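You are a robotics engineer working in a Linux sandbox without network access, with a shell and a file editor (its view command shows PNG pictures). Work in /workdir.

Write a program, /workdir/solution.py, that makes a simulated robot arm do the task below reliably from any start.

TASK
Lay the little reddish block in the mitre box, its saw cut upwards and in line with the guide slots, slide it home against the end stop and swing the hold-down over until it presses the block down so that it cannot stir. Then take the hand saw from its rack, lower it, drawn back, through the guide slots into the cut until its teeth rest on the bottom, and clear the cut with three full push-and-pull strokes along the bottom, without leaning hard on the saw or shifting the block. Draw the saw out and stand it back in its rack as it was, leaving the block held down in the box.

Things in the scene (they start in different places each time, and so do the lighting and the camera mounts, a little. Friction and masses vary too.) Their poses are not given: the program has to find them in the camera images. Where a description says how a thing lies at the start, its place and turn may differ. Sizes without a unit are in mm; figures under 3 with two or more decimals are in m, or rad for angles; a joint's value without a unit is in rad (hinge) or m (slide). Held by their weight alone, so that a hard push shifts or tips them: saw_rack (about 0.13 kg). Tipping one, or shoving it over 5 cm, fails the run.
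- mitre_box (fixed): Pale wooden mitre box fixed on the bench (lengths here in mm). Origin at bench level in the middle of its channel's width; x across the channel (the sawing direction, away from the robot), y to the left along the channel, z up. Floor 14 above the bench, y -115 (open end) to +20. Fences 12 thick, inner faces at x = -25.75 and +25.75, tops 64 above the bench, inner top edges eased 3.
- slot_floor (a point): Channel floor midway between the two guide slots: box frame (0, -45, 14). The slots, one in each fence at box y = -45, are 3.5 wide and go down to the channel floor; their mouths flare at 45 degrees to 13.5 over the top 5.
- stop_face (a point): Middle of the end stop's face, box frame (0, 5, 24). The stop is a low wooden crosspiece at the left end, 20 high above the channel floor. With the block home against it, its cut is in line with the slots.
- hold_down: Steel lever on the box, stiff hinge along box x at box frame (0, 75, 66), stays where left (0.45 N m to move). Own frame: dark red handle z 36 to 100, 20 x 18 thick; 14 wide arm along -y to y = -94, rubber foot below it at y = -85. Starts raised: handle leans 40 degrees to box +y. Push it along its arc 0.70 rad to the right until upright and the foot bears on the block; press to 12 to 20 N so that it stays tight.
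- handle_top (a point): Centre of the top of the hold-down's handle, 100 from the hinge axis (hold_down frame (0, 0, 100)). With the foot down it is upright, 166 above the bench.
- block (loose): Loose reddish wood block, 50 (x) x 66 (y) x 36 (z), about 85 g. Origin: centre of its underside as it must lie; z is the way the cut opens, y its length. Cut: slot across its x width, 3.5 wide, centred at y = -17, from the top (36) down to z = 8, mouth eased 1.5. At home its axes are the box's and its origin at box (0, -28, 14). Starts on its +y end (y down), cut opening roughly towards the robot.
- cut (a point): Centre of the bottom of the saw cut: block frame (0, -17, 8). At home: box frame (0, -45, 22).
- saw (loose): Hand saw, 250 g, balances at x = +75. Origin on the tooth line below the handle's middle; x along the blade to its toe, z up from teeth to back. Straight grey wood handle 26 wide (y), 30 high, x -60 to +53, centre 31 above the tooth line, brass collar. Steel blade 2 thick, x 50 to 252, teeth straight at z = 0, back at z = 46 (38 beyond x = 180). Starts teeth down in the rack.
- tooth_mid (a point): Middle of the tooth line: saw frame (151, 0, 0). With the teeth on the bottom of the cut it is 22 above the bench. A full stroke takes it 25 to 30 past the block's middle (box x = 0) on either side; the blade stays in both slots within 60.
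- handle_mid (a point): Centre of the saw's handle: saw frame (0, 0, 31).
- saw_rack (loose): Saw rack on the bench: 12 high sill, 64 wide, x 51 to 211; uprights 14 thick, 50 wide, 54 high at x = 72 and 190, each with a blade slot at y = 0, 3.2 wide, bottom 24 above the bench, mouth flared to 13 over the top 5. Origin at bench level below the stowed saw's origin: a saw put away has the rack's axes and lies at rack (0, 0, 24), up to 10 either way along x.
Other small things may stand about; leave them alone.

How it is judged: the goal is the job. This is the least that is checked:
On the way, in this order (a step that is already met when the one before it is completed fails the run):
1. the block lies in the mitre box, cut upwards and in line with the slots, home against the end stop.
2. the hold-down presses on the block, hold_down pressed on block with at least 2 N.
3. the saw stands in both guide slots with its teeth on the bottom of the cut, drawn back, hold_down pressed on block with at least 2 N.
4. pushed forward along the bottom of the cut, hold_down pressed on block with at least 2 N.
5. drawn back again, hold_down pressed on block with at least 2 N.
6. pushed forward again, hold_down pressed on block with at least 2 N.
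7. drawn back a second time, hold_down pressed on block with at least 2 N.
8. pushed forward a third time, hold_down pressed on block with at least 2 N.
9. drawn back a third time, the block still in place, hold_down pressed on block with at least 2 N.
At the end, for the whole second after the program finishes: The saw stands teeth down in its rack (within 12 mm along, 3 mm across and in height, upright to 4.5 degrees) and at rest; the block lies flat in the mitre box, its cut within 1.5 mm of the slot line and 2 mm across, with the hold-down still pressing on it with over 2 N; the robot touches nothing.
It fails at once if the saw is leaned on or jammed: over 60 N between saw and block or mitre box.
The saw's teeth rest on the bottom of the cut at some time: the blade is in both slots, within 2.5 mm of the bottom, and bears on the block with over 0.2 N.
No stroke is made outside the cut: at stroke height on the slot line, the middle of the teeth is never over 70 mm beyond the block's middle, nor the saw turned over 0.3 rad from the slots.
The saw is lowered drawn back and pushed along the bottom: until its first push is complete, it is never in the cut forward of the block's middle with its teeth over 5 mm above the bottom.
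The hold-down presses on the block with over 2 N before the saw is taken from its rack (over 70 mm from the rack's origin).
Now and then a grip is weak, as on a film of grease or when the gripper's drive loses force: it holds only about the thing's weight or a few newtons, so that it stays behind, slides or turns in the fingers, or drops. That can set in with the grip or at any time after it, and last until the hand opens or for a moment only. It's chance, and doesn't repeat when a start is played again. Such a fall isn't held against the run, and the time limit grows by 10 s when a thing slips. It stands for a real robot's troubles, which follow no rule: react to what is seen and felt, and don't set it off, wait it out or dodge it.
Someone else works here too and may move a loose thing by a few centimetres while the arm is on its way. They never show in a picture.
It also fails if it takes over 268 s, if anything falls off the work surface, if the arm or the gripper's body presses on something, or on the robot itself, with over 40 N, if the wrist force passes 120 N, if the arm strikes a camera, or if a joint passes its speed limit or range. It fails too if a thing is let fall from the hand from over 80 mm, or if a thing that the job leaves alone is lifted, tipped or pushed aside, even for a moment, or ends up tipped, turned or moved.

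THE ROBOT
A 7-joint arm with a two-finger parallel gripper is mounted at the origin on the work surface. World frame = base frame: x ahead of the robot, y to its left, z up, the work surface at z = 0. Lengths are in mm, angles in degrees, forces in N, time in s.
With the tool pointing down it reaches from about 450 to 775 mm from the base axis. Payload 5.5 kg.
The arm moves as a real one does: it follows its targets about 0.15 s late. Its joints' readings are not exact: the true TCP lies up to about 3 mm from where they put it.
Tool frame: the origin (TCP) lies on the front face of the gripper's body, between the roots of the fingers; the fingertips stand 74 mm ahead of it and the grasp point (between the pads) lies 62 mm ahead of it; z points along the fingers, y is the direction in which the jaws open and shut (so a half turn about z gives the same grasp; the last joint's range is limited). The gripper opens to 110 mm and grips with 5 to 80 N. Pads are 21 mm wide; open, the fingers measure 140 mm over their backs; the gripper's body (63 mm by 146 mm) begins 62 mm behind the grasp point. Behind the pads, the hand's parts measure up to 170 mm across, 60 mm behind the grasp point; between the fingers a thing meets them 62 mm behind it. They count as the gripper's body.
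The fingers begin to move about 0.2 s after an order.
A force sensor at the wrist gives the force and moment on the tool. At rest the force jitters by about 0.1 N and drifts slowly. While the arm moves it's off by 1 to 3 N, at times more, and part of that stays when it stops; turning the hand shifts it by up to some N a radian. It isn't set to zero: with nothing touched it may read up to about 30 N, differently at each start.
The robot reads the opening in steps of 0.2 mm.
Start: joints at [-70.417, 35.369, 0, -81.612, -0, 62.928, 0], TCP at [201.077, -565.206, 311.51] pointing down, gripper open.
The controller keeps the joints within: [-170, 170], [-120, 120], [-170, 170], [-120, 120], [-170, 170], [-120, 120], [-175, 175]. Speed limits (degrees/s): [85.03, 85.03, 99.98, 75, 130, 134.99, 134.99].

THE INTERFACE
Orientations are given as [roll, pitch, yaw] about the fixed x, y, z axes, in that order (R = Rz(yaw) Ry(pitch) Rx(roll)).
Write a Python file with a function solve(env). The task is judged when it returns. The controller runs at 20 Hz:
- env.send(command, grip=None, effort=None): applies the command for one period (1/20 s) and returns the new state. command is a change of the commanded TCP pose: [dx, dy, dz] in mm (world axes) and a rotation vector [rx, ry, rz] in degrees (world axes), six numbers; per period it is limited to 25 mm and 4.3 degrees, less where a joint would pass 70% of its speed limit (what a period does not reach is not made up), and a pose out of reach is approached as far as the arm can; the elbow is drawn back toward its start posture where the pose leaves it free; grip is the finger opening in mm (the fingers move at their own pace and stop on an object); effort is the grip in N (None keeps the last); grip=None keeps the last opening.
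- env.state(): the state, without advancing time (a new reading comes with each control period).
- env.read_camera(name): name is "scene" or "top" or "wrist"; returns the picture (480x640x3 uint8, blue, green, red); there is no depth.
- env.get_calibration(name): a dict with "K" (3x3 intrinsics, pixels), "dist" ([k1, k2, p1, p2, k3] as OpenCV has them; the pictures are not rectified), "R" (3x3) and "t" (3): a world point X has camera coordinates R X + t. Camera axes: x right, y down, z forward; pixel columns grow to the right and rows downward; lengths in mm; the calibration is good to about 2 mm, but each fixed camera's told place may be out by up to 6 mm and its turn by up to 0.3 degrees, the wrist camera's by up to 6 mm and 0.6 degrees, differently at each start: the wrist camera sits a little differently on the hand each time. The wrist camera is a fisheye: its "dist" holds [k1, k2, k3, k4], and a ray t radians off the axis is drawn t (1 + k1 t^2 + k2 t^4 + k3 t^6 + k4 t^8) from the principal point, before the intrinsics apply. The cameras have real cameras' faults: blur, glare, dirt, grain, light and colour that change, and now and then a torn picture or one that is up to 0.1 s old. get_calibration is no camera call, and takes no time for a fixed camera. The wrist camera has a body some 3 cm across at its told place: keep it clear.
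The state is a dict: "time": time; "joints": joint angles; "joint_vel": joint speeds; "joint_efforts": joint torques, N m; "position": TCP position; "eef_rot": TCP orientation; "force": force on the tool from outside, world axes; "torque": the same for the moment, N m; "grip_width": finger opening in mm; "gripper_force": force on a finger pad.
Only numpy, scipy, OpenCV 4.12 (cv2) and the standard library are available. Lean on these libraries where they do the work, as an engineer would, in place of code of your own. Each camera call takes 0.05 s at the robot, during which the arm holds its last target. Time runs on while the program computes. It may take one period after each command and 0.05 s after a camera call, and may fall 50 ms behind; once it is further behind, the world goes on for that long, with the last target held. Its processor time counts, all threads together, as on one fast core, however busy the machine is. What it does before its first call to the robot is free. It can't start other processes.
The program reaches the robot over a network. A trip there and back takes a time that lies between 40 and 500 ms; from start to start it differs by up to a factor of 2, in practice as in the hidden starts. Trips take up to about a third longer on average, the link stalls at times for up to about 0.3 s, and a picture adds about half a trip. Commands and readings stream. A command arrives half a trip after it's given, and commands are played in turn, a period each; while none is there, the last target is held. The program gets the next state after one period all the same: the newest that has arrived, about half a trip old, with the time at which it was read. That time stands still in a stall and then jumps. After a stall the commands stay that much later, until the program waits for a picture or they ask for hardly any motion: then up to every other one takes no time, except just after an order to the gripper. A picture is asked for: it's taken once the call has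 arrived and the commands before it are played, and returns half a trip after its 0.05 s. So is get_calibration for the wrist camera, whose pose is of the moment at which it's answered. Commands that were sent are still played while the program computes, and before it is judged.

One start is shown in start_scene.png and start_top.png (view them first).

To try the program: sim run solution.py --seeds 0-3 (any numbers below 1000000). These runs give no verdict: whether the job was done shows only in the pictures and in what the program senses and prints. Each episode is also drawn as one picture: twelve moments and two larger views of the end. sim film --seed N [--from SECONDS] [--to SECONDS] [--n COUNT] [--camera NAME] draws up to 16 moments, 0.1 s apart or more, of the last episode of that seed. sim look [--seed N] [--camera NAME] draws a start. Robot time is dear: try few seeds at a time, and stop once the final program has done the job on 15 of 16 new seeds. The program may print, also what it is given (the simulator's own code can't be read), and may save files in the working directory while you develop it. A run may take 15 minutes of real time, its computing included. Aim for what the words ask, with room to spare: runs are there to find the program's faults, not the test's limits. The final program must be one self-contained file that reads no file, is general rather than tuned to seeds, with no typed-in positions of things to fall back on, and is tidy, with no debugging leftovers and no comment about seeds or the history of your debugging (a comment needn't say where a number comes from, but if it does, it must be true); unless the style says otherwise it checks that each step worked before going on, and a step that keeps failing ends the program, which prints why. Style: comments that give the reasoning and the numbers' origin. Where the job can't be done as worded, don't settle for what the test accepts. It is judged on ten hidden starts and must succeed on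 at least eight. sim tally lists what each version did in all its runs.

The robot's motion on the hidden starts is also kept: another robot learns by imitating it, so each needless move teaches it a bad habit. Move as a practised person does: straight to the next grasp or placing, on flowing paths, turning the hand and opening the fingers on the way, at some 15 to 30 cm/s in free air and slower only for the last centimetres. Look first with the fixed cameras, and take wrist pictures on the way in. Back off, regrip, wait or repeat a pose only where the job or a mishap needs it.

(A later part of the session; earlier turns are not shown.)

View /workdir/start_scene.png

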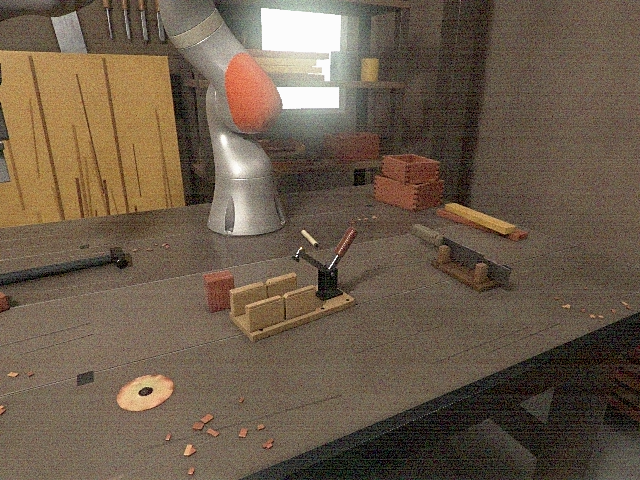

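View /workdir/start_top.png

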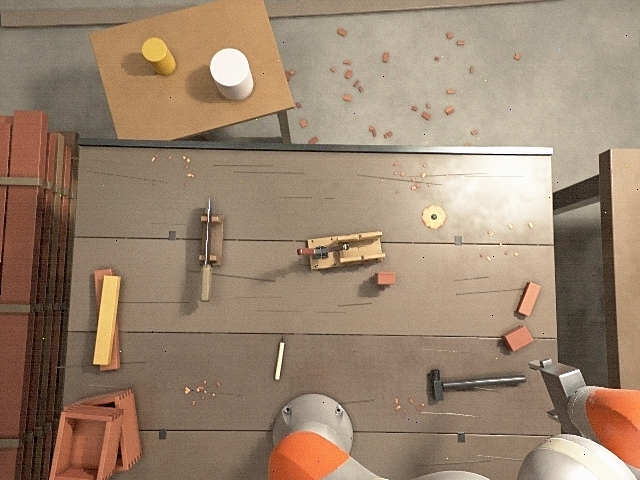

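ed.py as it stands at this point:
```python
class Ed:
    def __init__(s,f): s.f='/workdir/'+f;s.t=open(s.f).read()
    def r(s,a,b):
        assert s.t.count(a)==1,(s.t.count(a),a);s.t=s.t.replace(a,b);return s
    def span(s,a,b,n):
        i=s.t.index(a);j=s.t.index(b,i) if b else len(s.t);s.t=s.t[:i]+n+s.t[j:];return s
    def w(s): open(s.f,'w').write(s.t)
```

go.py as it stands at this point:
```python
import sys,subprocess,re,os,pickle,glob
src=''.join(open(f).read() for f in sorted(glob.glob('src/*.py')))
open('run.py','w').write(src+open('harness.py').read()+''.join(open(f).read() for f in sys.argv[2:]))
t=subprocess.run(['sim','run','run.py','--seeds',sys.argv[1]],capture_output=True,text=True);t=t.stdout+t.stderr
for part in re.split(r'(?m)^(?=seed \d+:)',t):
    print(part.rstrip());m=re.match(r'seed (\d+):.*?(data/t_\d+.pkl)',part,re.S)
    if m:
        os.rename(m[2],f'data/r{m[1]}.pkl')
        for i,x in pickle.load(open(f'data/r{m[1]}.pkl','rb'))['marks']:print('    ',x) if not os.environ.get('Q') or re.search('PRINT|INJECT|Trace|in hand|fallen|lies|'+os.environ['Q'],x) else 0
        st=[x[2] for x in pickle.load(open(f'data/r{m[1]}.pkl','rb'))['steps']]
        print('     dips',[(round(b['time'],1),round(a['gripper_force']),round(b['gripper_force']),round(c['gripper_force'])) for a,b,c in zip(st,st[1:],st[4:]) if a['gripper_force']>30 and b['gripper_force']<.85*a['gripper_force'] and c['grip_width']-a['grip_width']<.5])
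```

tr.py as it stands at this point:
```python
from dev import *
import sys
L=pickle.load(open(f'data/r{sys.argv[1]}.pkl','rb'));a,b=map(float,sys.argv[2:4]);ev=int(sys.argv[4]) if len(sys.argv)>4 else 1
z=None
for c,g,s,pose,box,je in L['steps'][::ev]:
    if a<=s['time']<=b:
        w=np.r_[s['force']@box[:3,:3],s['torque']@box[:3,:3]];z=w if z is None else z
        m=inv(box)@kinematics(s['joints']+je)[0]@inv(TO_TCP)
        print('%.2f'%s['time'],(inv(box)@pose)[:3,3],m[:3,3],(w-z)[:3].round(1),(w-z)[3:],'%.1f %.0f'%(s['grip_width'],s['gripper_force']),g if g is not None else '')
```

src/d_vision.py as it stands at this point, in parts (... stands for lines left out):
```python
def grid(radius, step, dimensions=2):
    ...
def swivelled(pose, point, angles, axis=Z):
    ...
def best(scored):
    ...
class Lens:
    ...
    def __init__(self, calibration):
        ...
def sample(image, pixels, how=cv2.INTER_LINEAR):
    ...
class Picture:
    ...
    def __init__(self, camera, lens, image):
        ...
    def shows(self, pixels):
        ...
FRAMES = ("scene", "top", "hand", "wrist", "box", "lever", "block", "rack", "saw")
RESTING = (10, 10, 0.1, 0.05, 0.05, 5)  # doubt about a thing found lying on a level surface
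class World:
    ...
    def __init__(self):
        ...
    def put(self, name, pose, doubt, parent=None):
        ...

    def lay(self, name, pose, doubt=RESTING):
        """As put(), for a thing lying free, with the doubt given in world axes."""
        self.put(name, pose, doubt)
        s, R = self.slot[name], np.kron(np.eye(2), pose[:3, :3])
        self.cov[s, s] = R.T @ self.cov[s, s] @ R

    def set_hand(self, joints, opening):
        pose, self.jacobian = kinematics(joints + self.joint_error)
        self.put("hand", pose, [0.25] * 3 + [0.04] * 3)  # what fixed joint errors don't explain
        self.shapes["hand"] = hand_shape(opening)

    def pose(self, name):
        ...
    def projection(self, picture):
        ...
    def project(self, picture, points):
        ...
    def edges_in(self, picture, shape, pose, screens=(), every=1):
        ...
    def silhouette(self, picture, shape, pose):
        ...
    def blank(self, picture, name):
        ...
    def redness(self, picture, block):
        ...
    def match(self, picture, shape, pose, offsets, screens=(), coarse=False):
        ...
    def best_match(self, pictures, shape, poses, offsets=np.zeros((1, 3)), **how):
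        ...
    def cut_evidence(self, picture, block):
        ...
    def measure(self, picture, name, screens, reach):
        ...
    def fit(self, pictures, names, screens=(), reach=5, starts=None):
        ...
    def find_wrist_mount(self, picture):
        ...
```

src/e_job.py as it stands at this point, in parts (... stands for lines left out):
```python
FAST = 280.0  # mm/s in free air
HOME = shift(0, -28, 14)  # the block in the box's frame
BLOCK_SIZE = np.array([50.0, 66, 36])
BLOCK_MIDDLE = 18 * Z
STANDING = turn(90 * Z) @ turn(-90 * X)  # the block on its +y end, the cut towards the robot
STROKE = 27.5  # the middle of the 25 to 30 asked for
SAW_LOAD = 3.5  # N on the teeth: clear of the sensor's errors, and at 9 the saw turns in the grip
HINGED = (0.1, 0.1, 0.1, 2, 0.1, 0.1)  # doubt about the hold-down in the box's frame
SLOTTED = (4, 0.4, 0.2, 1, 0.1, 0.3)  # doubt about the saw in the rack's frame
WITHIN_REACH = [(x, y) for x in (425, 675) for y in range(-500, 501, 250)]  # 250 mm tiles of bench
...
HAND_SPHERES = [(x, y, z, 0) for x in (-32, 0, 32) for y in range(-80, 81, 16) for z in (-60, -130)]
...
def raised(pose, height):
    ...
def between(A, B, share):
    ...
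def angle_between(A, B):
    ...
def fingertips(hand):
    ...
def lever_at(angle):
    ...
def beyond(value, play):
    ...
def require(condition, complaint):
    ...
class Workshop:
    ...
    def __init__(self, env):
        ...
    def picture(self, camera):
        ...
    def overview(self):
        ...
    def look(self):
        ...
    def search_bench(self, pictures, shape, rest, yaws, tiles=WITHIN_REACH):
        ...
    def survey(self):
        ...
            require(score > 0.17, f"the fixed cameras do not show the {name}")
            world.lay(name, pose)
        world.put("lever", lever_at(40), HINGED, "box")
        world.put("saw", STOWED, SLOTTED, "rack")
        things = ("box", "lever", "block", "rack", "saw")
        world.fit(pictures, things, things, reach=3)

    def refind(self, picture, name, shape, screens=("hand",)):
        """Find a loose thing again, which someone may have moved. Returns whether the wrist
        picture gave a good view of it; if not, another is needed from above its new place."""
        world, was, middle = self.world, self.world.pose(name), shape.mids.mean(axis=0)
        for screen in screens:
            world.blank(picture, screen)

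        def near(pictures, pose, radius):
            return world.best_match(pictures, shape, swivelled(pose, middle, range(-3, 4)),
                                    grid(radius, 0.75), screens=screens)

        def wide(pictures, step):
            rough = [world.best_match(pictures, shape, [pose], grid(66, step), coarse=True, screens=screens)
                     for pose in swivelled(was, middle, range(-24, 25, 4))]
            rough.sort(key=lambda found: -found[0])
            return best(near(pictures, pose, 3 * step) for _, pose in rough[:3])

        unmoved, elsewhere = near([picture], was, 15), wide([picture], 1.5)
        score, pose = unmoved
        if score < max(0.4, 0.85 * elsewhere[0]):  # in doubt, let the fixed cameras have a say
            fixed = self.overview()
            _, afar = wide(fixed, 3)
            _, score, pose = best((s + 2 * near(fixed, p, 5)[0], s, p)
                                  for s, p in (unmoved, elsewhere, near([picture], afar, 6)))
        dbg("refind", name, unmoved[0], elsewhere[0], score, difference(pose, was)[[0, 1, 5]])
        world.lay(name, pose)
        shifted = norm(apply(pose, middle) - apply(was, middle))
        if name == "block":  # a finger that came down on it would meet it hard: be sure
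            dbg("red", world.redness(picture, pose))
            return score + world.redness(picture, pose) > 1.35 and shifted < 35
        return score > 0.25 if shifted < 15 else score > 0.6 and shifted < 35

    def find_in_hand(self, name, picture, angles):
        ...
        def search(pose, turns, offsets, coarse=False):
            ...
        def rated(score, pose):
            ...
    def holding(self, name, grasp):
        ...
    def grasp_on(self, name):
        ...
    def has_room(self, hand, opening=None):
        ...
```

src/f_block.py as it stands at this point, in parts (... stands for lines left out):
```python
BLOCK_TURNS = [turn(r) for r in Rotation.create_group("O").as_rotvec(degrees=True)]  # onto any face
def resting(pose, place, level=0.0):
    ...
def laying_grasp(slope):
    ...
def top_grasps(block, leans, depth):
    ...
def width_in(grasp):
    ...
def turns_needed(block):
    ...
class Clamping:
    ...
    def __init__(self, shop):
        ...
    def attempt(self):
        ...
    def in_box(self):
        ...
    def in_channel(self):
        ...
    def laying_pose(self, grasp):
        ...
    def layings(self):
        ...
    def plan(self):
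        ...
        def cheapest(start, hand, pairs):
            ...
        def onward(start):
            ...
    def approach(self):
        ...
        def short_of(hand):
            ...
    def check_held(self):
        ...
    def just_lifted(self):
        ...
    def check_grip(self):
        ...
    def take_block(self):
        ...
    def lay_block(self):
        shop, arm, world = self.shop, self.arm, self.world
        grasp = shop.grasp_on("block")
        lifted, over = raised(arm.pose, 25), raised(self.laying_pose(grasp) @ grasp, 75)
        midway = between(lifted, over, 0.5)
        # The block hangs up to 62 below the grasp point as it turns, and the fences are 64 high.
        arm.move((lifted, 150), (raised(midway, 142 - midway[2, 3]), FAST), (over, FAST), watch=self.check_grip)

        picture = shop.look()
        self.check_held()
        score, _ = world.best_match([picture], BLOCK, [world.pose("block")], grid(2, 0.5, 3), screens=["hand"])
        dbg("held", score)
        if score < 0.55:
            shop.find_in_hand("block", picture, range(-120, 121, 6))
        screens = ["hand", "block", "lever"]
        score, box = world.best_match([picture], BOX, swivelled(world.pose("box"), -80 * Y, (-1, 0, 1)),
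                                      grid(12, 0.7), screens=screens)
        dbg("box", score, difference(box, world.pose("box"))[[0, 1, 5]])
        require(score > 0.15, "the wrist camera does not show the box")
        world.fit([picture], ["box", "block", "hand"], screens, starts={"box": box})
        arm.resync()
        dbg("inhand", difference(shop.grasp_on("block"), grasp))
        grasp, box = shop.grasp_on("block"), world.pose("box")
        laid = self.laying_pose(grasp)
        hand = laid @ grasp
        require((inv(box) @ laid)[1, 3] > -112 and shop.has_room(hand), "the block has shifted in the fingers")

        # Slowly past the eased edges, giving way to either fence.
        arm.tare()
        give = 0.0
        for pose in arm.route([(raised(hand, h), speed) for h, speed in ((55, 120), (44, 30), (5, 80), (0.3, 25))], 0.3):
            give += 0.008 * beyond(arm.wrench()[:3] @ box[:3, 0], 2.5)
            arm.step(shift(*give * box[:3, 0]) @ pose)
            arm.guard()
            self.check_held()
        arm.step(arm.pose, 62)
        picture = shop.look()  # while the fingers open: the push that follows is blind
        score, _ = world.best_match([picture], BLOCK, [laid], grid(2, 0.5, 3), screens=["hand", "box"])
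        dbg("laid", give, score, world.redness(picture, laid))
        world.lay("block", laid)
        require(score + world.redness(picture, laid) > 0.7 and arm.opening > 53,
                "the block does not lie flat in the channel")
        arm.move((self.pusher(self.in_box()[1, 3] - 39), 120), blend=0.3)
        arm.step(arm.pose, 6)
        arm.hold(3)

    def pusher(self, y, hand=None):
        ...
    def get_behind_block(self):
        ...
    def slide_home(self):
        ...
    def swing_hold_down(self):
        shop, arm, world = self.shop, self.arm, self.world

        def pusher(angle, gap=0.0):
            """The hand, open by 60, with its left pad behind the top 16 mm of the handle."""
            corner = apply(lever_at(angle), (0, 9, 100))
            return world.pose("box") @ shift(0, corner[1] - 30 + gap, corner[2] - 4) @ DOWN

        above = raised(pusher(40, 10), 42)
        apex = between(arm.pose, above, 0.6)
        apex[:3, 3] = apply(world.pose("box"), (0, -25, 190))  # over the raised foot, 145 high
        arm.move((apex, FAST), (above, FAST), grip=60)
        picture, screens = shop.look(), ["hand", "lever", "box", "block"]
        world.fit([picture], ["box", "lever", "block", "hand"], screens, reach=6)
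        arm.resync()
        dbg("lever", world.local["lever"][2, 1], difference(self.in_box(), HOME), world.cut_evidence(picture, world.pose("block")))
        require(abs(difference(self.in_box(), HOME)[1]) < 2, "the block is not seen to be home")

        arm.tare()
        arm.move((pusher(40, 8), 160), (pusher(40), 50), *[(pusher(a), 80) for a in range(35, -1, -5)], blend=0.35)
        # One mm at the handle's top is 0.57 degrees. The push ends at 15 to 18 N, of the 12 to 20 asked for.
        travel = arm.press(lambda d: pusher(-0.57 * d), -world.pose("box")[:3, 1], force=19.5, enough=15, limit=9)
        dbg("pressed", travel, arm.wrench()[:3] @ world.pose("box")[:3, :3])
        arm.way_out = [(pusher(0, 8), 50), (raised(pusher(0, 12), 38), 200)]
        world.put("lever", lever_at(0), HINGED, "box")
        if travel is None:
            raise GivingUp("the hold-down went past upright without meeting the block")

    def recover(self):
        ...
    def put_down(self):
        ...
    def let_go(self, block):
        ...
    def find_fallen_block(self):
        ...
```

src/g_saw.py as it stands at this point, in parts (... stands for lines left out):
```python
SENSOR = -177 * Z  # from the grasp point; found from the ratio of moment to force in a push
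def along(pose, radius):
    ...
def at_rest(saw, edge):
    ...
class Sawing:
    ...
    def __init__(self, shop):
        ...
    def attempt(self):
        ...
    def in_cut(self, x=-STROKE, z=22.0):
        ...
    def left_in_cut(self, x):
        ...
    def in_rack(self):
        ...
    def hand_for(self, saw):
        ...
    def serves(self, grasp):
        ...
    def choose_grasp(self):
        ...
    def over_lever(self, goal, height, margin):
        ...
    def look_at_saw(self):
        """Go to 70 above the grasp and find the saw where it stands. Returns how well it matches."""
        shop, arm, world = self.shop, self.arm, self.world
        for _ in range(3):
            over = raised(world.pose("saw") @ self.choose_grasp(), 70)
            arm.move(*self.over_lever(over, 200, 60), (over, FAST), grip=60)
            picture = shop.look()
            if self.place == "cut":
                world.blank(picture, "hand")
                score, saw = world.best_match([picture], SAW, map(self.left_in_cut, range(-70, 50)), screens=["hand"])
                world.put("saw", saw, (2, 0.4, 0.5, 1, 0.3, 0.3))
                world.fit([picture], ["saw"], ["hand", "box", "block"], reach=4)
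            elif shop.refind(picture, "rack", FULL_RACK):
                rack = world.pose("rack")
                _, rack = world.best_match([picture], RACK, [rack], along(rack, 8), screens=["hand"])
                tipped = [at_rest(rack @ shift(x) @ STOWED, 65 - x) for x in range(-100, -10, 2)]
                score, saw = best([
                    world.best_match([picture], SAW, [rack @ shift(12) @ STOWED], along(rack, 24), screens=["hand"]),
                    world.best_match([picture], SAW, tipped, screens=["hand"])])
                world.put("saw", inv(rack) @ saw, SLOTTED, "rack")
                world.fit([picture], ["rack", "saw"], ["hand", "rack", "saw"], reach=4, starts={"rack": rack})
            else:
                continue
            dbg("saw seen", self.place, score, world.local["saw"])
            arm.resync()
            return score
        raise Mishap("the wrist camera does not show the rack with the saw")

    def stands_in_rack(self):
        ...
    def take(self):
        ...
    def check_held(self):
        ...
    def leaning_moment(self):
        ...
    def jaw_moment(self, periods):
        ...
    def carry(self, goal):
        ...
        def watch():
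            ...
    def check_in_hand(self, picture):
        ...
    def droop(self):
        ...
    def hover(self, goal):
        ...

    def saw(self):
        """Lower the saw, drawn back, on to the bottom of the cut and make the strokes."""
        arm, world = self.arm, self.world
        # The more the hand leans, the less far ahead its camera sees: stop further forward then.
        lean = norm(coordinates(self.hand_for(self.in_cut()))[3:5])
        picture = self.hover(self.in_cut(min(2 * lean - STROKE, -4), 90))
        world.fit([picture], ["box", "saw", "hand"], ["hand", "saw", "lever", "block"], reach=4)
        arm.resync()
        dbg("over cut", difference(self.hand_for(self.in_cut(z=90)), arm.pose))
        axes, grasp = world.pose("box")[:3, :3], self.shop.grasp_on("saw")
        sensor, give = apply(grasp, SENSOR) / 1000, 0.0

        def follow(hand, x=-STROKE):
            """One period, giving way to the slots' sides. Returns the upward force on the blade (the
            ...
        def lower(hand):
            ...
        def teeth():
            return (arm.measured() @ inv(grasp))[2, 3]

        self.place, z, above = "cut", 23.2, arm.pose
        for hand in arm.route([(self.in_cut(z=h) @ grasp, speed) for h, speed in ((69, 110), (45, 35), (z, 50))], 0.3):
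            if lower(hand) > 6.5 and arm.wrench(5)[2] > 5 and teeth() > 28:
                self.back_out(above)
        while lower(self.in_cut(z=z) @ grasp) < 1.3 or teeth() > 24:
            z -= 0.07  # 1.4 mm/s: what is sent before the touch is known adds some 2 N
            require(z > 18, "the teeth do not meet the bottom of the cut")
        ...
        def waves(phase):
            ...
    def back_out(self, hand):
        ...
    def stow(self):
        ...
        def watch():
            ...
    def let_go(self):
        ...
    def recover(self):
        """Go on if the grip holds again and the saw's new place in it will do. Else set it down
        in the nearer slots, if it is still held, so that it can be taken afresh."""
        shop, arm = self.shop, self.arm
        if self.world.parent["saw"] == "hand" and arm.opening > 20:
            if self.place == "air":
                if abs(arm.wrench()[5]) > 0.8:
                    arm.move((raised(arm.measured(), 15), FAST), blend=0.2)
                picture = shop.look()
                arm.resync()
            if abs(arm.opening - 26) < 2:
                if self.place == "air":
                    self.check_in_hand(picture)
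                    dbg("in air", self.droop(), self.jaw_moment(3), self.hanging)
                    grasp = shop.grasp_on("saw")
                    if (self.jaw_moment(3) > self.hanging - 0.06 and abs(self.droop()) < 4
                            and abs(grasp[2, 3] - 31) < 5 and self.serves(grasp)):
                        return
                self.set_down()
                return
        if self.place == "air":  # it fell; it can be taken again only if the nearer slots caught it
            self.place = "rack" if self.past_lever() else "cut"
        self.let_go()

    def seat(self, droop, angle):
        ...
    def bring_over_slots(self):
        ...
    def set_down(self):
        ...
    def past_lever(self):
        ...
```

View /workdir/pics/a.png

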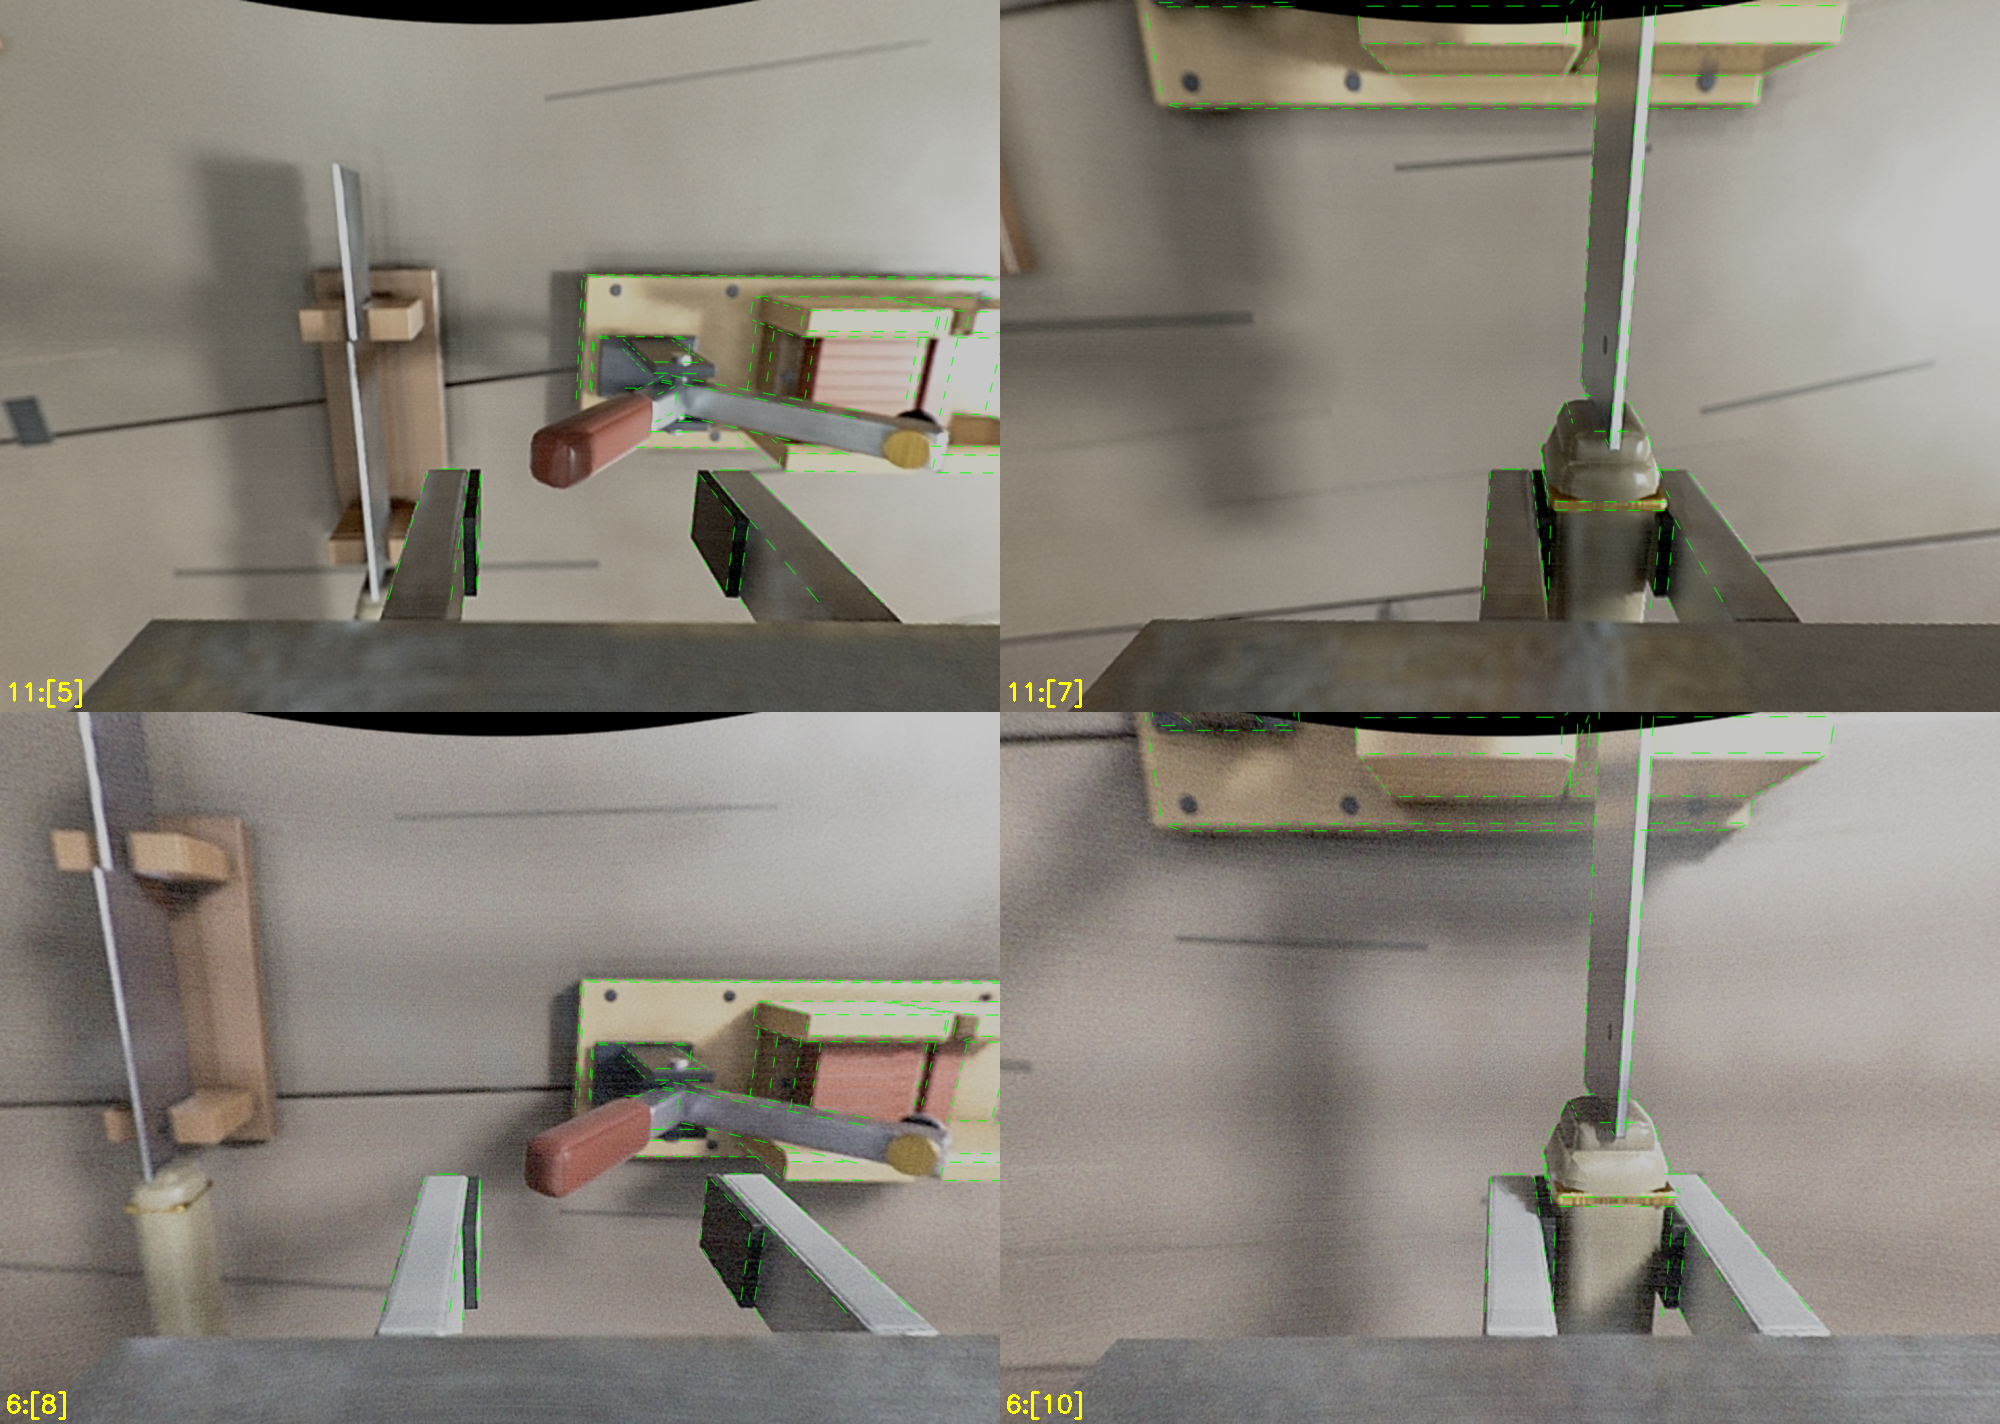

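```bash
cd /workdir && python3 - <<'E'
from ed import Ed
Ed('src/d_vision.py').r('''    def set_hand(self''','''    def loosen(self, name, doubt):
        s = self.slot[name]
        self.cov[s, s] += np.diag(np.square(doubt))

    def set_hand(self''').w()
Ed('src/e_job.py').r('''    def refind(self''','''    def refit_box(self, picture, others, screens, radius=5):
        """Tie the box, and the other things named, to the hand anew; returns how well it matches.
        Between postures the joint errors found leave up to 3 mm unexplained (measured), so this
        view, taken in the posture that counts, may overrule the earlier ones."""
        world = self.world
        score, box = world.best_match([picture], BOX, [world.pose("box")], grid(radius, 0.5), screens=screens)
        was = inv(world.pose("hand")) @ world.pose("box") @ shift(0, -45, 50)
        world.loosen("box", (1, 1.5, 0, 0, 0, 0.15))
        world.fit([picture], ["box", "hand", *others], screens, reach=4, starts={"box": box})
        dbg("box", score, difference(inv(was) @ inv(world.pose("hand")) @ world.pose("box") @ shift(0, -45, 50), np.eye(4)), world.match(picture, BOX, world.pose("box"), np.zeros((1, 3)), screens))
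        return score

    def refind(self''').w()
Ed('src/f_block.py').span('''        screens = ["hand", "block", "lever"]
        score, box''','''        arm.resync()
        dbg("inhand"''','''        require(shop.refit_box(picture, ["block"], ["hand", "block", "lever"], radius=12) > 0.15,
                "the wrist camera does not show the box")
''').span('''        picture, screens = shop.look(), ["hand", "lever", "box", "block"]''','''        arm.resync()
        dbg("lever"''','''        picture = shop.look()
        shop.refit_box(picture, ["lever", "block"], ["hand", "lever", "box", "block"])
''').w()
Ed('src/g_saw.py').r('''        world.fit([picture], ["box", "saw", "hand"], ["hand", "saw", "lever", "block"], reach=4)
''','''        self.shop.refit_box(picture, ["saw"], ["hand", "saw", "lever", "block"])
''').r('require(z > 18,','require(z > 15,').w()
E
python3 go.py 11,12,13,14
```

```text

seed 11: ran (46.5 s, 1.45 s of it while the program computed)
  peaks (forces smoothed over 0.04 s; joint_speed as a share of its limit): {'wrist_N': 29.56, 'joint_speed': 0.57}
  printed:
    data/t_539800.pkl
     1.1 box 0.49 [574.37  15.9 ] -8.0
     1.3 rack 0.37 [444.6  250.71] -6.4
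     1.5 block 0.58 [ 432. -315.] 90.0
     4.3 refind block 0.85 0.85 0.85 [ 3.7   1.23 -3.  ]
     4.3 red 0.93
     5.3 grasp [ 415.53 -312.22   58.     -0.     -0.     -3.87] False
     8.4 grasp [ 412.58 -312.8    58.      6.76  -34.34   11.13] True
     11.9 held 0.91
     11.9 box 0.52 [ 3.4   1.92 -0.   -0.01  0.   -0.03] [0.5]
     11.9 inhand [ 0.02 -0.15  1.21 -0.29  0.    0.01]
     14.0 laid 0.0 0.46 0.93
     17.0 home 1.75 -62.12
     20.2 box 0.73 [ 2.26 -3.25  0.05 -0.01  0.   -0.32] [0.74]
     20.2 lever -0.66 [-0.    1.51 -0.01 -0.01  0.    0.06] 0.7
     22.2 pressed 0.5 [ 3.37 18.   -9.79]
     24.6 refind rack 0.64 0.63 0.64 [ 5.25 -2.25  0.  ]
     24.6 saw seen rack 0.75 [ 5.82 -0.18 23.99  0.63 -0.    0.1 ]
     26.3 gripped [475.13 247.18  54.97   0.22   1.99  -6.18] [-0.11 -0.21  0.7   0.05 -0.02  0.06]
     28.7 carried 0.19 0.17 0.19 0.21
     29.3 held saw 0.8 0.72
     29.3 box 0.69 [-0.23  1.59  0.   -0.    0.   -0.02] [0.7]
     29.4 over cut [-4.44  2.34 -0.04 -0.14  0.04  0.09]
     32.5 bottom 21.24 21.79 0.0
     34.4 stroke [2.2 3.1 4.  3.7 3.3 3.2 4.1 4.4 3.2 3.9] [21.45  0.22  0.32] 0.0
     36.4 stroke [3.9 3.2 3.2 2.9 3.2 3.  3.7 3.9 2.9 3.9] [21.42  0.23  0.3 ] 0.0
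     38.4 stroke [3.3 3.  3.2 3.5 3.7 3.4 3.7 4.2 3.7 3.8] [21.42  0.25  0.31] 0.0
     40.9 carried 0.07 0.05 0.08 0.09
     41.7 held saw 0.81 0.8
     41.8 refind rack 0.66 0.66 0.66 [ 0.   -0.75  0.  ]
     41.8 over rack [ 0.42 -0.32  0.06 -0.05 -0.    0.01]
     45.1 refind rack 0.69 0.68 0.69 [ 5.25 -0.75  0.  ]
     45.1 saw seen rack 0.76 [ 5.76 -0.18 23.97  0.07 -0.   -0.  ]
     45.1 PRINT Done: the block is held down, the cut has had three strokes and the saw is in its rack.
     dips [(9.1, 45, 28, 22)]
seed 12: ran (48.03 s, 1.27 s of it while the program computed)
  peaks (forces smoothed over 0.04 s; joint_speed as a share of its limit): {'wrist_N': 18.03, 'joint_speed': 0.57}
  printed:
    data/t_540248.pkl
     1.3 box 0.53 [513.12 151.94] -6.5
     1.5 rack 0.27 [366.35 380.03] -9.6
     1.6 block 0.66 [ 562.76 -211.96] 99.0
     5.2 refind block 0.86 0.88 0.86 [-1.66 -3.49  3.  ]
     5.2 red 0.94
     6.1 grasp [ 535.96 -217.64   58.      6.13  -34.46   10.1 ] True
     9.8 held 0.83
     9.8 box 0.56 [ 1.12 -4.2   0.11  0.01  0.01  0.03] [0.6]
     9.8 inhand [ 0.01 -0.31  1.23  0.13  0.01  0.01]
     12.1 laid 0.0 0.61 0.95
     15.8 home 3.08 -60.86
     19.1 box 0.72 [ 0.37 -0.26  0.02 -0.01  0.01  0.21] [0.71]
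     19.1 lever -0.65 [ 0.   -0.21  0.   -0.01 -0.   -0.  ] 0.6
     22.6 pressed 2.33 [ 2.88 15.42 -2.8 ]
     25.3 refind rack 0.53 0.57 0.53 [-12.97  -5.41   1.  ]
     25.3 saw seen rack 0.67 [ 5.36 -0.08 23.97  0.94 -0.01 -0.08]
     27.0 gripped [378.33 366.34  55.     1.49  11.88  -7.16] [-0.25 -0.56  1.11 -0.09  0.03 -0.01]
     29.4 carried 0.47 0.44 0.47 0.52
     30.2 held saw 0.78 0.66
     30.2 box 0.69 [ 0.27 -0.92  0.05 -0.    0.01  0.1 ] [0.69]
     30.2 over cut [-23.08   1.28   0.07  -0.06  -0.     0.2 ]
     33.5 bottom 21.03 21.67 -0.21
     35.6 stroke [2.3 3.3 4.3 4.5 5.1 4.6 3.7 7.  4.5 5.1] [21.47  0.24  0.33] -0.27
     37.5 stroke [4.2 4.1 3.  3.3 2.4 2.6 2.2 2.8 4.4 2.7] [21.39  0.22  0.28] -0.3
     39.5 stroke [3.9 5.  3.2 3.8 4.4 4.2 3.3 4.8 3.9 2.6] [21.49  0.21  0.3 ] -0.31
     42.0 carried 0.43 0.39 0.43 0.48
     43.0 held saw 0.75 0.76
     43.1 refind rack 0.57 0.6 0.57 [ 0.3   1.52 -1.  ]
     43.1 over rack [ 0.32 -0.09 -0.03 -0.02  0.01  0.24]
     46.6 refind rack 0.52 0.35 0.52 [ 5.25 -0.75  0.  ]
     46.6 saw seen rack 0.57 [ 5.74 -0.04 23.97 -0.39  0.    0.15]
     46.6 PRINT Done: the block is held down, the cut has had three strokes and the saw is in its rack.
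     dips []
seed 13: ran (53.93 s, 1.68 s of it while the program computed)
  peaks (forces smoothed over 0.04 s; joint_speed as a share of its limit): {'wrist_N': 21.2, 'joint_speed': 0.57}; upsets: ['block was moved 32 mm at 3.4 s']
  printed:
    data/t_543761.pkl
     1.3 box 0.48 [582.6   44.98] -3.5
     1.6 rack 0.3 [474.1  325.98] -12.0
     1.7 block 0.6 [ 523.67 -194.54] 79.5
     5.9 refind block 0.22 0.77 0.77 [-23.2  -30.41   1.  ]
     5.9 red 0.93
     7.6 refind block 0.84 0.84 0.84 [0. 0. 0.]
     7.6 red 0.96
     8.6 grasp [ 479.64 -219.81   58.01   -0.     -0.     -8.64] False
     11.9 grasp [ 476.85 -220.91   58.     12.75  -32.59   21.36] True
     16.0 held 0.95
     16.0 box 0.61 [-3.86 -3.86  0.08 -0.01  0.01 -0.01] [0.63]
     16.0 inhand [ 0.05 -0.33  0.71 -0.18  0.    0.02]
     18.3 laid 0.0 0.69 0.92
     22.3 home 3.48 -60.19
     25.7 box 0.77 [ 1.46  0.44  0.1   0.   -0.02 -0.03] [0.76]
     25.7 lever -0.65 [-0.   -0.35  0.01 -0.01 -0.   -0.03] 0.6
     28.4 pressed 1.18 [ 3.04 15.03 -2.99]
     31.1 refind rack 0.67 0.63 0.67 [ 5.25 -2.25  0.  ]
     31.1 saw seen rack 0.77 [ 5.24 -0.23 24.    0.97  0.    0.06]
     32.9 gripped [491.88 312.5   54.98   0.3    1.98  -8.51] [0.14 0.01 0.69 0.01 0.   0.03]
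     35.4 carried 0.19 0.15 0.18 0.2
     36.2 held saw 0.78 0.61
     36.2 box 0.75 [-0.53 -0.16  0.03  0.    0.   -0.03] [0.79]
     36.2 over cut [-4.68  0.48 -0.04 -0.18  0.04  0.12]
     39.3 bottom 21.17 21.72 0.0
     41.3 stroke [2.  2.6 3.6 3.7 3.6 3.8 4.2 4.3 2.3 2.9] [21.35  0.22  0.36] -0.14
     43.3 stroke [3.6 3.  2.8 3.8 2.9 3.3 3.3 5.1 2.9 3.6] [21.34  0.27  0.36] -0.16
     45.3 stroke [3.4 3.  3.  3.9 3.7 4.1 3.2 4.8 3.2 2.6] [21.34  0.29  0.38] -0.17
     47.9 carried 0.07 0.05 0.07 0.09
     48.8 held saw 0.78 0.78
     48.9 refind rack 0.61 0.59 0.61 [ 0.36  2.26 -1.  ]
     48.9 over rack [ 0.22  0.01 -0.12 -0.07  0.03  0.19]
     52.5 refind rack 0.66 0.65 0.66 [ 5.25 -0.75  0.  ]
     52.5 saw seen rack 0.67 [ 5.22 -0.3  24.    1.32  0.    0.19]
     52.5 PRINT Done: the block is held down, the cut has had three strokes and the saw is in its rack.
     dips []
seed 14: ran (65.17 s, 1.67 s of it while the program computed)
  peaks (forces smoothed over 0.04 s; joint_speed as a share of its limit): {'wrist_N': 22.69, 'joint_speed': 0.55}
  printed:
    data/t_517214.pkl
seed 11 drawn, picture: /workdir/pics/film_57_11.png
seed 12 drawn, picture: /workdir/pics/film_57_12.png
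seed 13 drawn, picture: /workdir/pics/film_57_13.png
seed 14 drawn, picture: /workdir/pics/film_57_14.png
4 run
     1.5 box 0.48 [ 680.88 -130.06] 6.5
     1.7 rack 0.39 [397.08 369.98] 2.4
     1.8 block 0.58 [ 597.34 -281.03] 75.0
     5.4 refind block 0.88 0.89 0.88 [-1.76 -3.23 -3.  ]
     5.4 red 0.93
     6.2 grasp [ 576.36 -276.87   58.01  -18.45  -62.32  -16.49] True
     11.2 held 0.57
     11.2 box 0.58 [-0.53 -4.19  0.03 -0.   -0.   -0.02] [0.53]
     11.2 inhand [ 0.   -0.44  0.59 -0.05  0.    0.  ]
     11.2 PRINT clamping the block: the block has shifted in the fingers
     13.7 in hand block 1.51 [-0.    0.21 -0.45  0.   -0.   -0.  ]
     18.8 refind block 0.74 0.74 0.74 [ 0.1 -1.5 -1. ]
     18.8 red 0.96
     19.7 grasp [ 579.51 -304.43   20.99   20.      0.    -89.99] True
     23.1 held 0.62
     23.1 box 0.58 [-0.1   0.14  0.01  0.   -0.    0.07] [0.56]
     23.1 inhand [ 0.   -1.63  0.48 -0.27  0.    0.  ]
     25.4 laid 0.0 0.57 0.94
     29.3 home 3.32 -60.52
     32.5 box 0.61 [ 1.    0.51  0.01 -0.    0.   -0.23] [0.6]
     32.5 lever -0.65 [ 0.   -0.32  0.   -0.    0.    0.02] 0.7
     35.8 pressed 1.87 [ 2.48 15.25  0.97]
     39.7 refind rack 0.61 0.61 0.61 [ 3.09 -5.42  1.  ]
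     39.7 saw seen rack 0.55 [-0.23 -0.13 23.99 -1.51  0.01  0.02]
     41.5 gripped [422.14 358.55  54.99   0.    -0.01   3.79] [ 0.11  0.12  0.98 -0.06 -0.04  0.01]
     44.9 carried 0.13 0.12 0.14 0.17
     46.0 held saw 0.76 0.73
     46.0 box 0.56 [-0.45  0.06  0.05  0.    0.   -0.05] [0.58]
     46.0 over cut [-0.45  0.22  0.06 -0.05 -0.01  0.03]
     49.3 bottom 20.96 21.56 0.0
     51.3 stroke [2.  3.1 4.2 4.6 4.7 3.8 4.9 6.2 3.6 3.8] [21.36  0.26  0.34] 0.0
     53.3 stroke [4.6 3.5 3.2 3.9 3.4 3.  2.9 4.2 3.2 3.7] [21.38  0.27  0.33] 0.0
     55.3 stroke [4.1 3.8 2.9 3.9 3.5 3.4 3.3 3.6 2.4 2.7] [21.34  0.26  0.33] 0.0
     58.7 carried 0.0 -0.02 0.0 0.09
     59.7 held saw 0.76 0.76
     59.9 refind rack 0.63 0.63 0.63 [0. 0. 0.]
     59.9 over rack [ 0.13  0.34  0.06 -0.01 -0.01 -0.19]
     63.6 refind rack 0.66 0.66 0.66 [0.   0.75 0.  ]
     63.6 saw seen rack 0.66 [-0.14 -0.12 23.99 -1.07  0.    0.06]
     63.6 PRINT Done: the block is held down, the cut has had three strokes and the saw is in its rack.
     dips []
```

```bash
cd /workdir && python3 tr.py 11 21.2 23 1 | cut -c1-150; echo; python3 tr.py 13 27 29.2 2 | cut -c1-150; echo; python3 tr.py 13 20 22.8 2 | cut -c1-150; grep -n "refit_box" -r src
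```

```text
21.22 [  0.    95.61 148.46] [ -0.1  114.56 137.48] [0. 0. 0.] [0. 0. 0.] 60.2 10 
21.26 [  0.    92.12 150.4 ] [ -0.06 112.62 138.99] [ 1.3 -0.4 -0.5] [-0.2  -0.21 -0.04] 60.2 10 
21.32 [  0.    88.56 152.21] [  0.14 109.03 141.38] [ 2.8 -5.3 -2.7] [-0.92 -0.56 -0.11] 60.2 8 
21.37 [ -0.    84.93 153.87] [  0.21 105.64 143.47] [ 3.2 -7.3 -4. ] [-1.42 -0.72 -0.13] 60.2 7 
21.42 [ -0.    81.24 155.38] [  0.21 102.26 145.56] [ 4.2 -8.2 -4.7] [-1.79 -0.82 -0.15] 60.2 6 
21.47 [ -0.    77.49 156.75] [  0.25  98.75 147.59] [  4.9 -10.2  -6.5] [-2.08 -0.88 -0.16] 60.2 6 
21.49 [  0.    73.69 157.97] [  0.27  96.94 148.58] [  4.6 -11.2  -7.1] [-2.23 -0.88 -0.17] 60.2 5 
21.56 [  0.    69.84 159.04] [  0.26  92.17 151.07] [  4.3 -12.1  -7.3] [-2.49 -0.94 -0.17] 60.2 5 
21.60 [  0.    65.95 159.96] [  0.27  89.11 152.55] [  4.6 -13.1  -8.6] [-2.62 -0.95 -0.17] 60.2 4 
21.64 [  0.    62.18 160.71] [  0.27  86.03 153.89] [  4.1 -13.2  -8.8] [-2.72 -0.95 -0.19] 60.2 4 
21.71 [  0.    58.86 161.29] [  0.22  81.06 155.85] [  4.1 -13.6  -9.1] [-2.91 -0.93 -0.17] 60.2 4 
21.76 [  0.    56.36 161.67] [  0.22  77.25 157.18] [  4.1 -14.4  -9.2] [-2.99 -0.91 -0.18] 60.2 3 
21.81 [  0.    54.84 161.89] [  0.21  73.37 158.34] [  3.1 -15.3  -9.3] [-3.07 -0.85 -0.15] 60.2 3 
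21.86 [ -0.    54.17 161.98] [  0.17  69.52 159.33] [  3.1 -15.5  -9.8] [-3.16 -0.8  -0.14] 60.0 3 
21.91 [ -0.    54.01 162.  ] [  0.23  65.75 160.23] [  3.8 -14.4 -10.6] [-3.24 -0.88 -0.17] 60.0 3 
21.97 [ -0.  54. 162.] [  0.17  61.83 160.98] [  4.3 -16.4 -11.7] [-3.43 -0.99 -0.19] 60.0 3 
22.01 [ -0.    53.91 162.01] [  0.17  59.49 161.34] [  4.3 -17.1 -13.2] [-3.56 -1.07 -0.19] 60.0 2 
22.06 [  0.    53.81 162.02] [  0.1   57.34 161.62] [  5.9 -17.3 -15.5] [-3.68 -1.16 -0.22] 60.0 2 
22.11 [  0.    53.7  162.03] [  0.13  55.95 161.82] [  5.9 -11.7 -17. ] [-2.3  -1.25 -0.24] 60.0 6 
22.16 [ -0.    53.6  162.04] [  0.12  55.72 161.88] [  8.7  -4.9 -24. ] [-1.56 -1.72 -0.33] 60.2 8 
22.20 [  0.    53.51 162.04] [  0.07  55.69 161.86] [  9.1  -1.9 -24.8] [-1.05 -1.82 -0.36] 60.2 10 
22.27 [  0.    53.51 162.04] [  0.1   55.56 161.89] [  9.7   0.7 -26.8] [-0.64 -1.96 -0.39] 60.2 11 
22.29 [  0.    53.55 162.04] [  0.08  55.52 161.89] [ 10.    1.5 -27.2] [-0.53 -1.98 -0.4 ] 60.2 11 
22.29 [  0.    53.77 162.04] [  0.08  55.52 161.89] [ 10.    1.5 -27.2] [-0.53 -1.98 -0.4 ] 60.2 11 
22.39 [  0.    54.32 162.04] [  0.08  55.47 161.9 ] [ 10.4   3.5 -27.8] [-0.1  -2.06 -0.42] 60.2 12 
22.45 [ -0.    55.31 162.15] [  0.07  55.42 161.89] [ 10.9   4.3 -28.4] [ 0.05 -2.09 -0.44] 60.4 13 
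22.52 [ -0.    56.72 162.75] [  0.08  55.42 161.89] [ 10.8   4.5 -28.3] [ 0.03 -2.13 -0.43] 60.4 13 
22.56 [ -0.    58.43 164.4 ] [  0.1   55.45 161.9 ] [ 10.8   3.4 -28. ] [-0.14 -2.12 -0.42] 60.4 12 
22.61 [ -0.    60.23 167.65] [  0.06  55.49 161.9 ] [ 10.4   0.1 -26.9] [-0.74 -2.06 -0.42] 60.2 11 
22.66 [ -0.14  62.06 172.68] [  0.05  55.63 161.94] [ 10.   -5.9 -26.2] [-1.77 -1.92 -0.37] 60.2 8 
22.71 [ -0.84  64.21 179.  ] [ -0.01  55.91 162.1 ] [  6.9 -14.4 -19.8] [-3.2  -1.38 -0.28] 60.2 4 
22.75 [ -2.65  67.22 185.65] [ -0.07  56.34 162.6 ] [  5.3 -22.2 -15.5] [-4.44 -1.07 -0.21] 60.2 0 
22.81 [ -6.07  71.66 191.55] [ -0.06  57.49 164.2 ] [  5.9 -21.5 -15. ] [-4.44 -1.09 -0.2 ] 60.0 0 
22.84 [-11.35  77.86 195.88] [ -0.1   58.48 165.71] [  6.1 -21.8 -15.9] [-4.43 -1.09 -0.2 ] 60.0 0 
22.92 [-18.39  85.76 198.46] [ -0.38  61.09 171.3 ] [  5.8 -22.1 -15.5] [-4.43 -1.13 -0.19] 60.0 0 
22.96 [-26.77  94.97 199.61] [ -0.96  62.93 175.54] [  6.6 -21.1 -14.3] [-4.46 -1.13 -0.21] 60.0 0 

27.11 [  0.    61.64 160.81] [  0.21  88.43 152.87] [0. 0. 0.] [0. 0. 0.] 60.2 4 
27.21 [  0.    56.09 161.71] [  0.24  83.42 155.05] [ 0.5 -1.5 -1.6] [-0.26 -0.05 -0.01] 60.2 4 
27.31 [  0.    54.13 161.98] [  0.21  78.72 156.79] [ 1.3 -1.2 -2.5] [-0.3  -0.13 -0.03] 60.2 4 
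27.42 [  0.    53.92 162.01] [  0.22  71.29 158.94] [ 0.6 -2.6 -1.6] [-0.5  -0.08 -0.04] 60.0 3 
27.50 [  0.    53.74 162.02] [  0.25  65.22 160.34] [ 0.9 -3.4 -2.5] [-0.61 -0.1  -0.01] 60.0 3 
27.60 [  0.    53.54 162.04] [  0.19  59.2  161.43] [ 0.9 -5.1 -3.8] [-0.82 -0.14 -0.04] 60.0 3 
27.72 [  0.    53.33 162.06] [  0.21  55.56 161.98] [ 1.9 -5.1 -5.8] [-0.95 -0.32 -0.06] 60.0 2 
27.80 [  0.    53.11 162.08] [  0.15  54.73 162.06] [ 2.1 -4.7 -6. ] [-0.98 -0.35 -0.07] 60.0 2 
27.91 [  0.    52.92 162.09] [  0.15  54.41 162.15] [ 2.7 -1.  -7.5] [-0.39 -0.51 -0.09] 60.0 4 
28.02 [  0.    52.92 162.09] [  0.17  54.3  162.12] [ 2.9  1.1 -8.2] [ 0.01 -0.56 -0.13] 60.2 5 
28.12 [  0.    52.92 162.09] [  0.15  54.23 162.13] [ 3.4  3.  -9. ] [ 0.38 -0.63 -0.12] 60.2 6 
28.21 [  0.    52.92 162.09] [  0.17  54.17 162.15] [ 3.4  4.8 -9.5] [ 0.71 -0.7  -0.14] 60.2 7 
28.31 [  0.    52.9  162.09] [  0.17  54.09 162.16] [  3.6   6.  -10.1] [ 0.92 -0.73 -0.15] 60.2 7 
28.42 [  0.    52.82 162.1 ] [  0.16  54.09 162.15] [  4.    6.5 -10.3] [ 0.97 -0.75 -0.14] 60.2 8 
28.51 [  0.    53.09 162.1 ] [  0.17  54.11 162.15] [  3.9   6.4 -10.3] [ 1.   -0.76 -0.16] 60.2 8 
28.62 [  0.    54.63 162.14] [  0.19  54.1  162.2 ] [  3.9   6.6 -10.3] [ 1.01 -0.76 -0.18] 60.2 8 
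28.71 [  0.    57.83 163.83] [  0.18  54.1  162.17] [  4.    6.6 -10.2] [ 1.06 -0.76 -0.17] 60.2 8 
28.80 [ -0.07  61.59 171.11] [  0.16  54.09 162.17] [  4.    6.7 -10.3] [ 1.08 -0.8  -0.17] 60.2 8 
28.91 [ -1.47  66.78 183.77] [  0.14  54.23 162.18] [ 3.7  1.2 -8.4] [ 0.12 -0.69 -0.14] 60.2 5 
29.02 [ -6.95  78.11 194.79] [ -0.01  54.82 162.3 ] [ 0.8 -9.7 -7.5] [-1.87 -0.11 -0.03] 60.0 0 
29.11 [-17.31  97.46 199.25] [ -0.12  57.08 163.98] [  0.5 -10.   -8.4] [-1.83 -0.12 -0.04] 60.0 0 
29.18 [-30.15 120.91 198.01] [ -0.21  59.65 168.01] [ 0.7 -8.8 -8.9] [-1.83 -0.12 -0.02] 60.0 0 60

20.00 [  0.   -95.39  35.5 ] [   0.06 -130.07   35.5 ] [0. 0. 0.] [0. 0. 0.] 5.9 0 
20.10 [  0.   -86.13  35.5 ] [   0.05 -120.12   35.49] [-1.3 -1.2 -0.2] [-0.03  0.02  0.  ] 5.9 0 
20.18 [  0.   -80.42  35.5 ] [   0.05 -112.67   35.47] [-1.5 -1.6  0.3] [-0.02  0.02  0.01] 5.9 0 
20.31 [  0.   -78.91  35.5 ] [  0.02 -99.38  35.47] [-1.3 -0.5 -0.4] [-0.    0.01 -0.01] 5.9 0 
20.39 [ -0.   -78.74  35.5 ] [  0.02 -91.55  35.5 ] [-0.8 -0.6 -0.6] [ 0.01  0.   -0.  ] 5.9 0 
20.50 [  0.   -78.52  35.5 ] [  0.01 -83.79  35.57] [-0.1  0.4 -0.3] [ 0.03  0.02 -0.01] 5.9 0 
20.60 [  0.   -78.29  35.5 ] [  0.02 -80.39  35.54] [-0.5 -0.2 -0.4] [ 0.04  0.01 -0.01] 5.9 0 
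20.69 [ -0.   -78.05  35.5 ] [ -0.02 -79.27  35.54] [-0.8 -0.8  0.2] [ 0.03 -0.   -0.01] 5.9 0 
20.79 [  0.   -77.82  35.5 ] [ -0.07 -78.78  35.47] [-0.8 -1.1  0. ] [ 0.05  0.01 -0.01] 5.9 0 
20.90 [  0.   -77.77  35.5 ] [  0.01 -78.47  35.52] [-0.7 -0.8  0.2] [ 0.03 -0.   -0.  ] 5.9 0 
21.00 [  0.   -77.66  35.5 ] [ -0.02 -78.2   35.47] [-0.6 -1.3  0.2] [ 0.04 -0.   -0.01] 5.9 0 
21.09 [ -0.   -77.44  35.5 ] [ -0.02 -78.06  35.49] [-0.7 -1.3  0.3] [0.03 0.01 0.01] 5.9 0 
21.20 [  0.   -77.23  35.5 ] [ -0.02 -77.87  35.48] [-0.8 -1.2  0.5] [0.06 0.03 0.01] 5.9 0 
21.29 [  0.   -77.01  35.5 ] [ -0.03 -77.77  35.52] [-0.6 -0.9  0.5] [0.09 0.   0.02] 5.9 0 
21.40 [  0.   -76.79  35.5 ] [  0.01 -77.58  35.51] [-0.7 -1.2  0.7] [ 0.06 -0.01  0.  ] 5.9 0 
21.50 [  0.   -76.68  35.5 ] [ -0.01 -77.39  35.5 ] [-0.6 -1.1  0.8] [0.06 0.01 0.  ] 5.9 0 
21.51 [  0.   -76.57  35.5 ] [  0.   -77.36  35.49] [-0.5 -1.   0.5] [ 0.08  0.01 -0.01] 5.9 0 
21.51 [  0.   -76.35  35.5 ] [  0.   -77.36  35.49] [-0.5 -1.   0.5] [ 0.08  0.01 -0.01] 5.9 0 
21.79 [  0.   -76.14  35.5 ] [ -0.03 -76.81  35.47] [-0.7 -0.9  0.7] [0.04 0.   0.  ] 5.9 0 
21.90 [ -0.   -75.92  35.5 ] [ -0.04 -76.74  35.49] [-0.7 -1.1  0.6] [ 0.05 -0.    0.01] 5.9 0 
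21.99 [  0.  -75.7  35.5] [ -0.02 -76.7   35.49] [-0.6 -1.   0.8] [ 0.05 -0.   -0.  ] 5.9 0 
22.08 [  0.   -75.58  35.5 ] [  0.   -76.45  35.48] [-0.4 -0.9  0.7] [ 0.07  0.   -0.01] 5.9 0 
22.20 [ -0.   -75.47  35.5 ] [ -0.   -76.14  35.48] [-0.7 -3.7  1.4] [-0.11  0.03  0.06] 5.9 2 
22.29 [  0.  -75.4  35.5] [  0.01 -76.04  35.47] [-1.5 -5.7  2.4] [-0.18  0.1   0.17] 5.9 3 
22.39 [  0.   -75.43  35.5 ] [  0.01 -76.    35.47] [-2.3 -7.1  3.3] [-0.2   0.19  0.29] 5.9 3 
22.48 [  0.  -76.2  35.5] [  0.03 -75.96  35.46] [-2.4 -8.6  4.3] [-0.23  0.24  0.36] 5.9 4 
22.61 [ -0.  -78.7  35.5] [  0.02 -75.91  35.49] [-2.9 -9.5  4.4] [-0.26  0.25  0.42] 5.9 5 
22.70 [ -0.   -82.86  37.01] [  0.02 -76.03  35.46] [-2.2 -7.5  3.6] [-0.2   0.19  0.34] 5.9 4 
22.78 [ -0.   -87.4   45.65] [ -0.02 -76.28  35.48] [-0.5 -0.6  0.7] [0.04 0.03 0.06] 5.9 0 
src/f_block.py:203:        require(shop.refit_box(picture, ["block"], ["hand", "block", "lever"], radius=12) > 0.15,
src/f_block.py:271:        shop.refit_box(picture, ["lever", "block"], ["hand", "lever", "box", "block"])
src/g_saw.py:190:        self.shop.refit_box(picture, ["saw"], ["hand", "saw", "lever", "block"])
src/e_job.py:112:    def refit_box(self, picture, others, screens, radius=5):
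```

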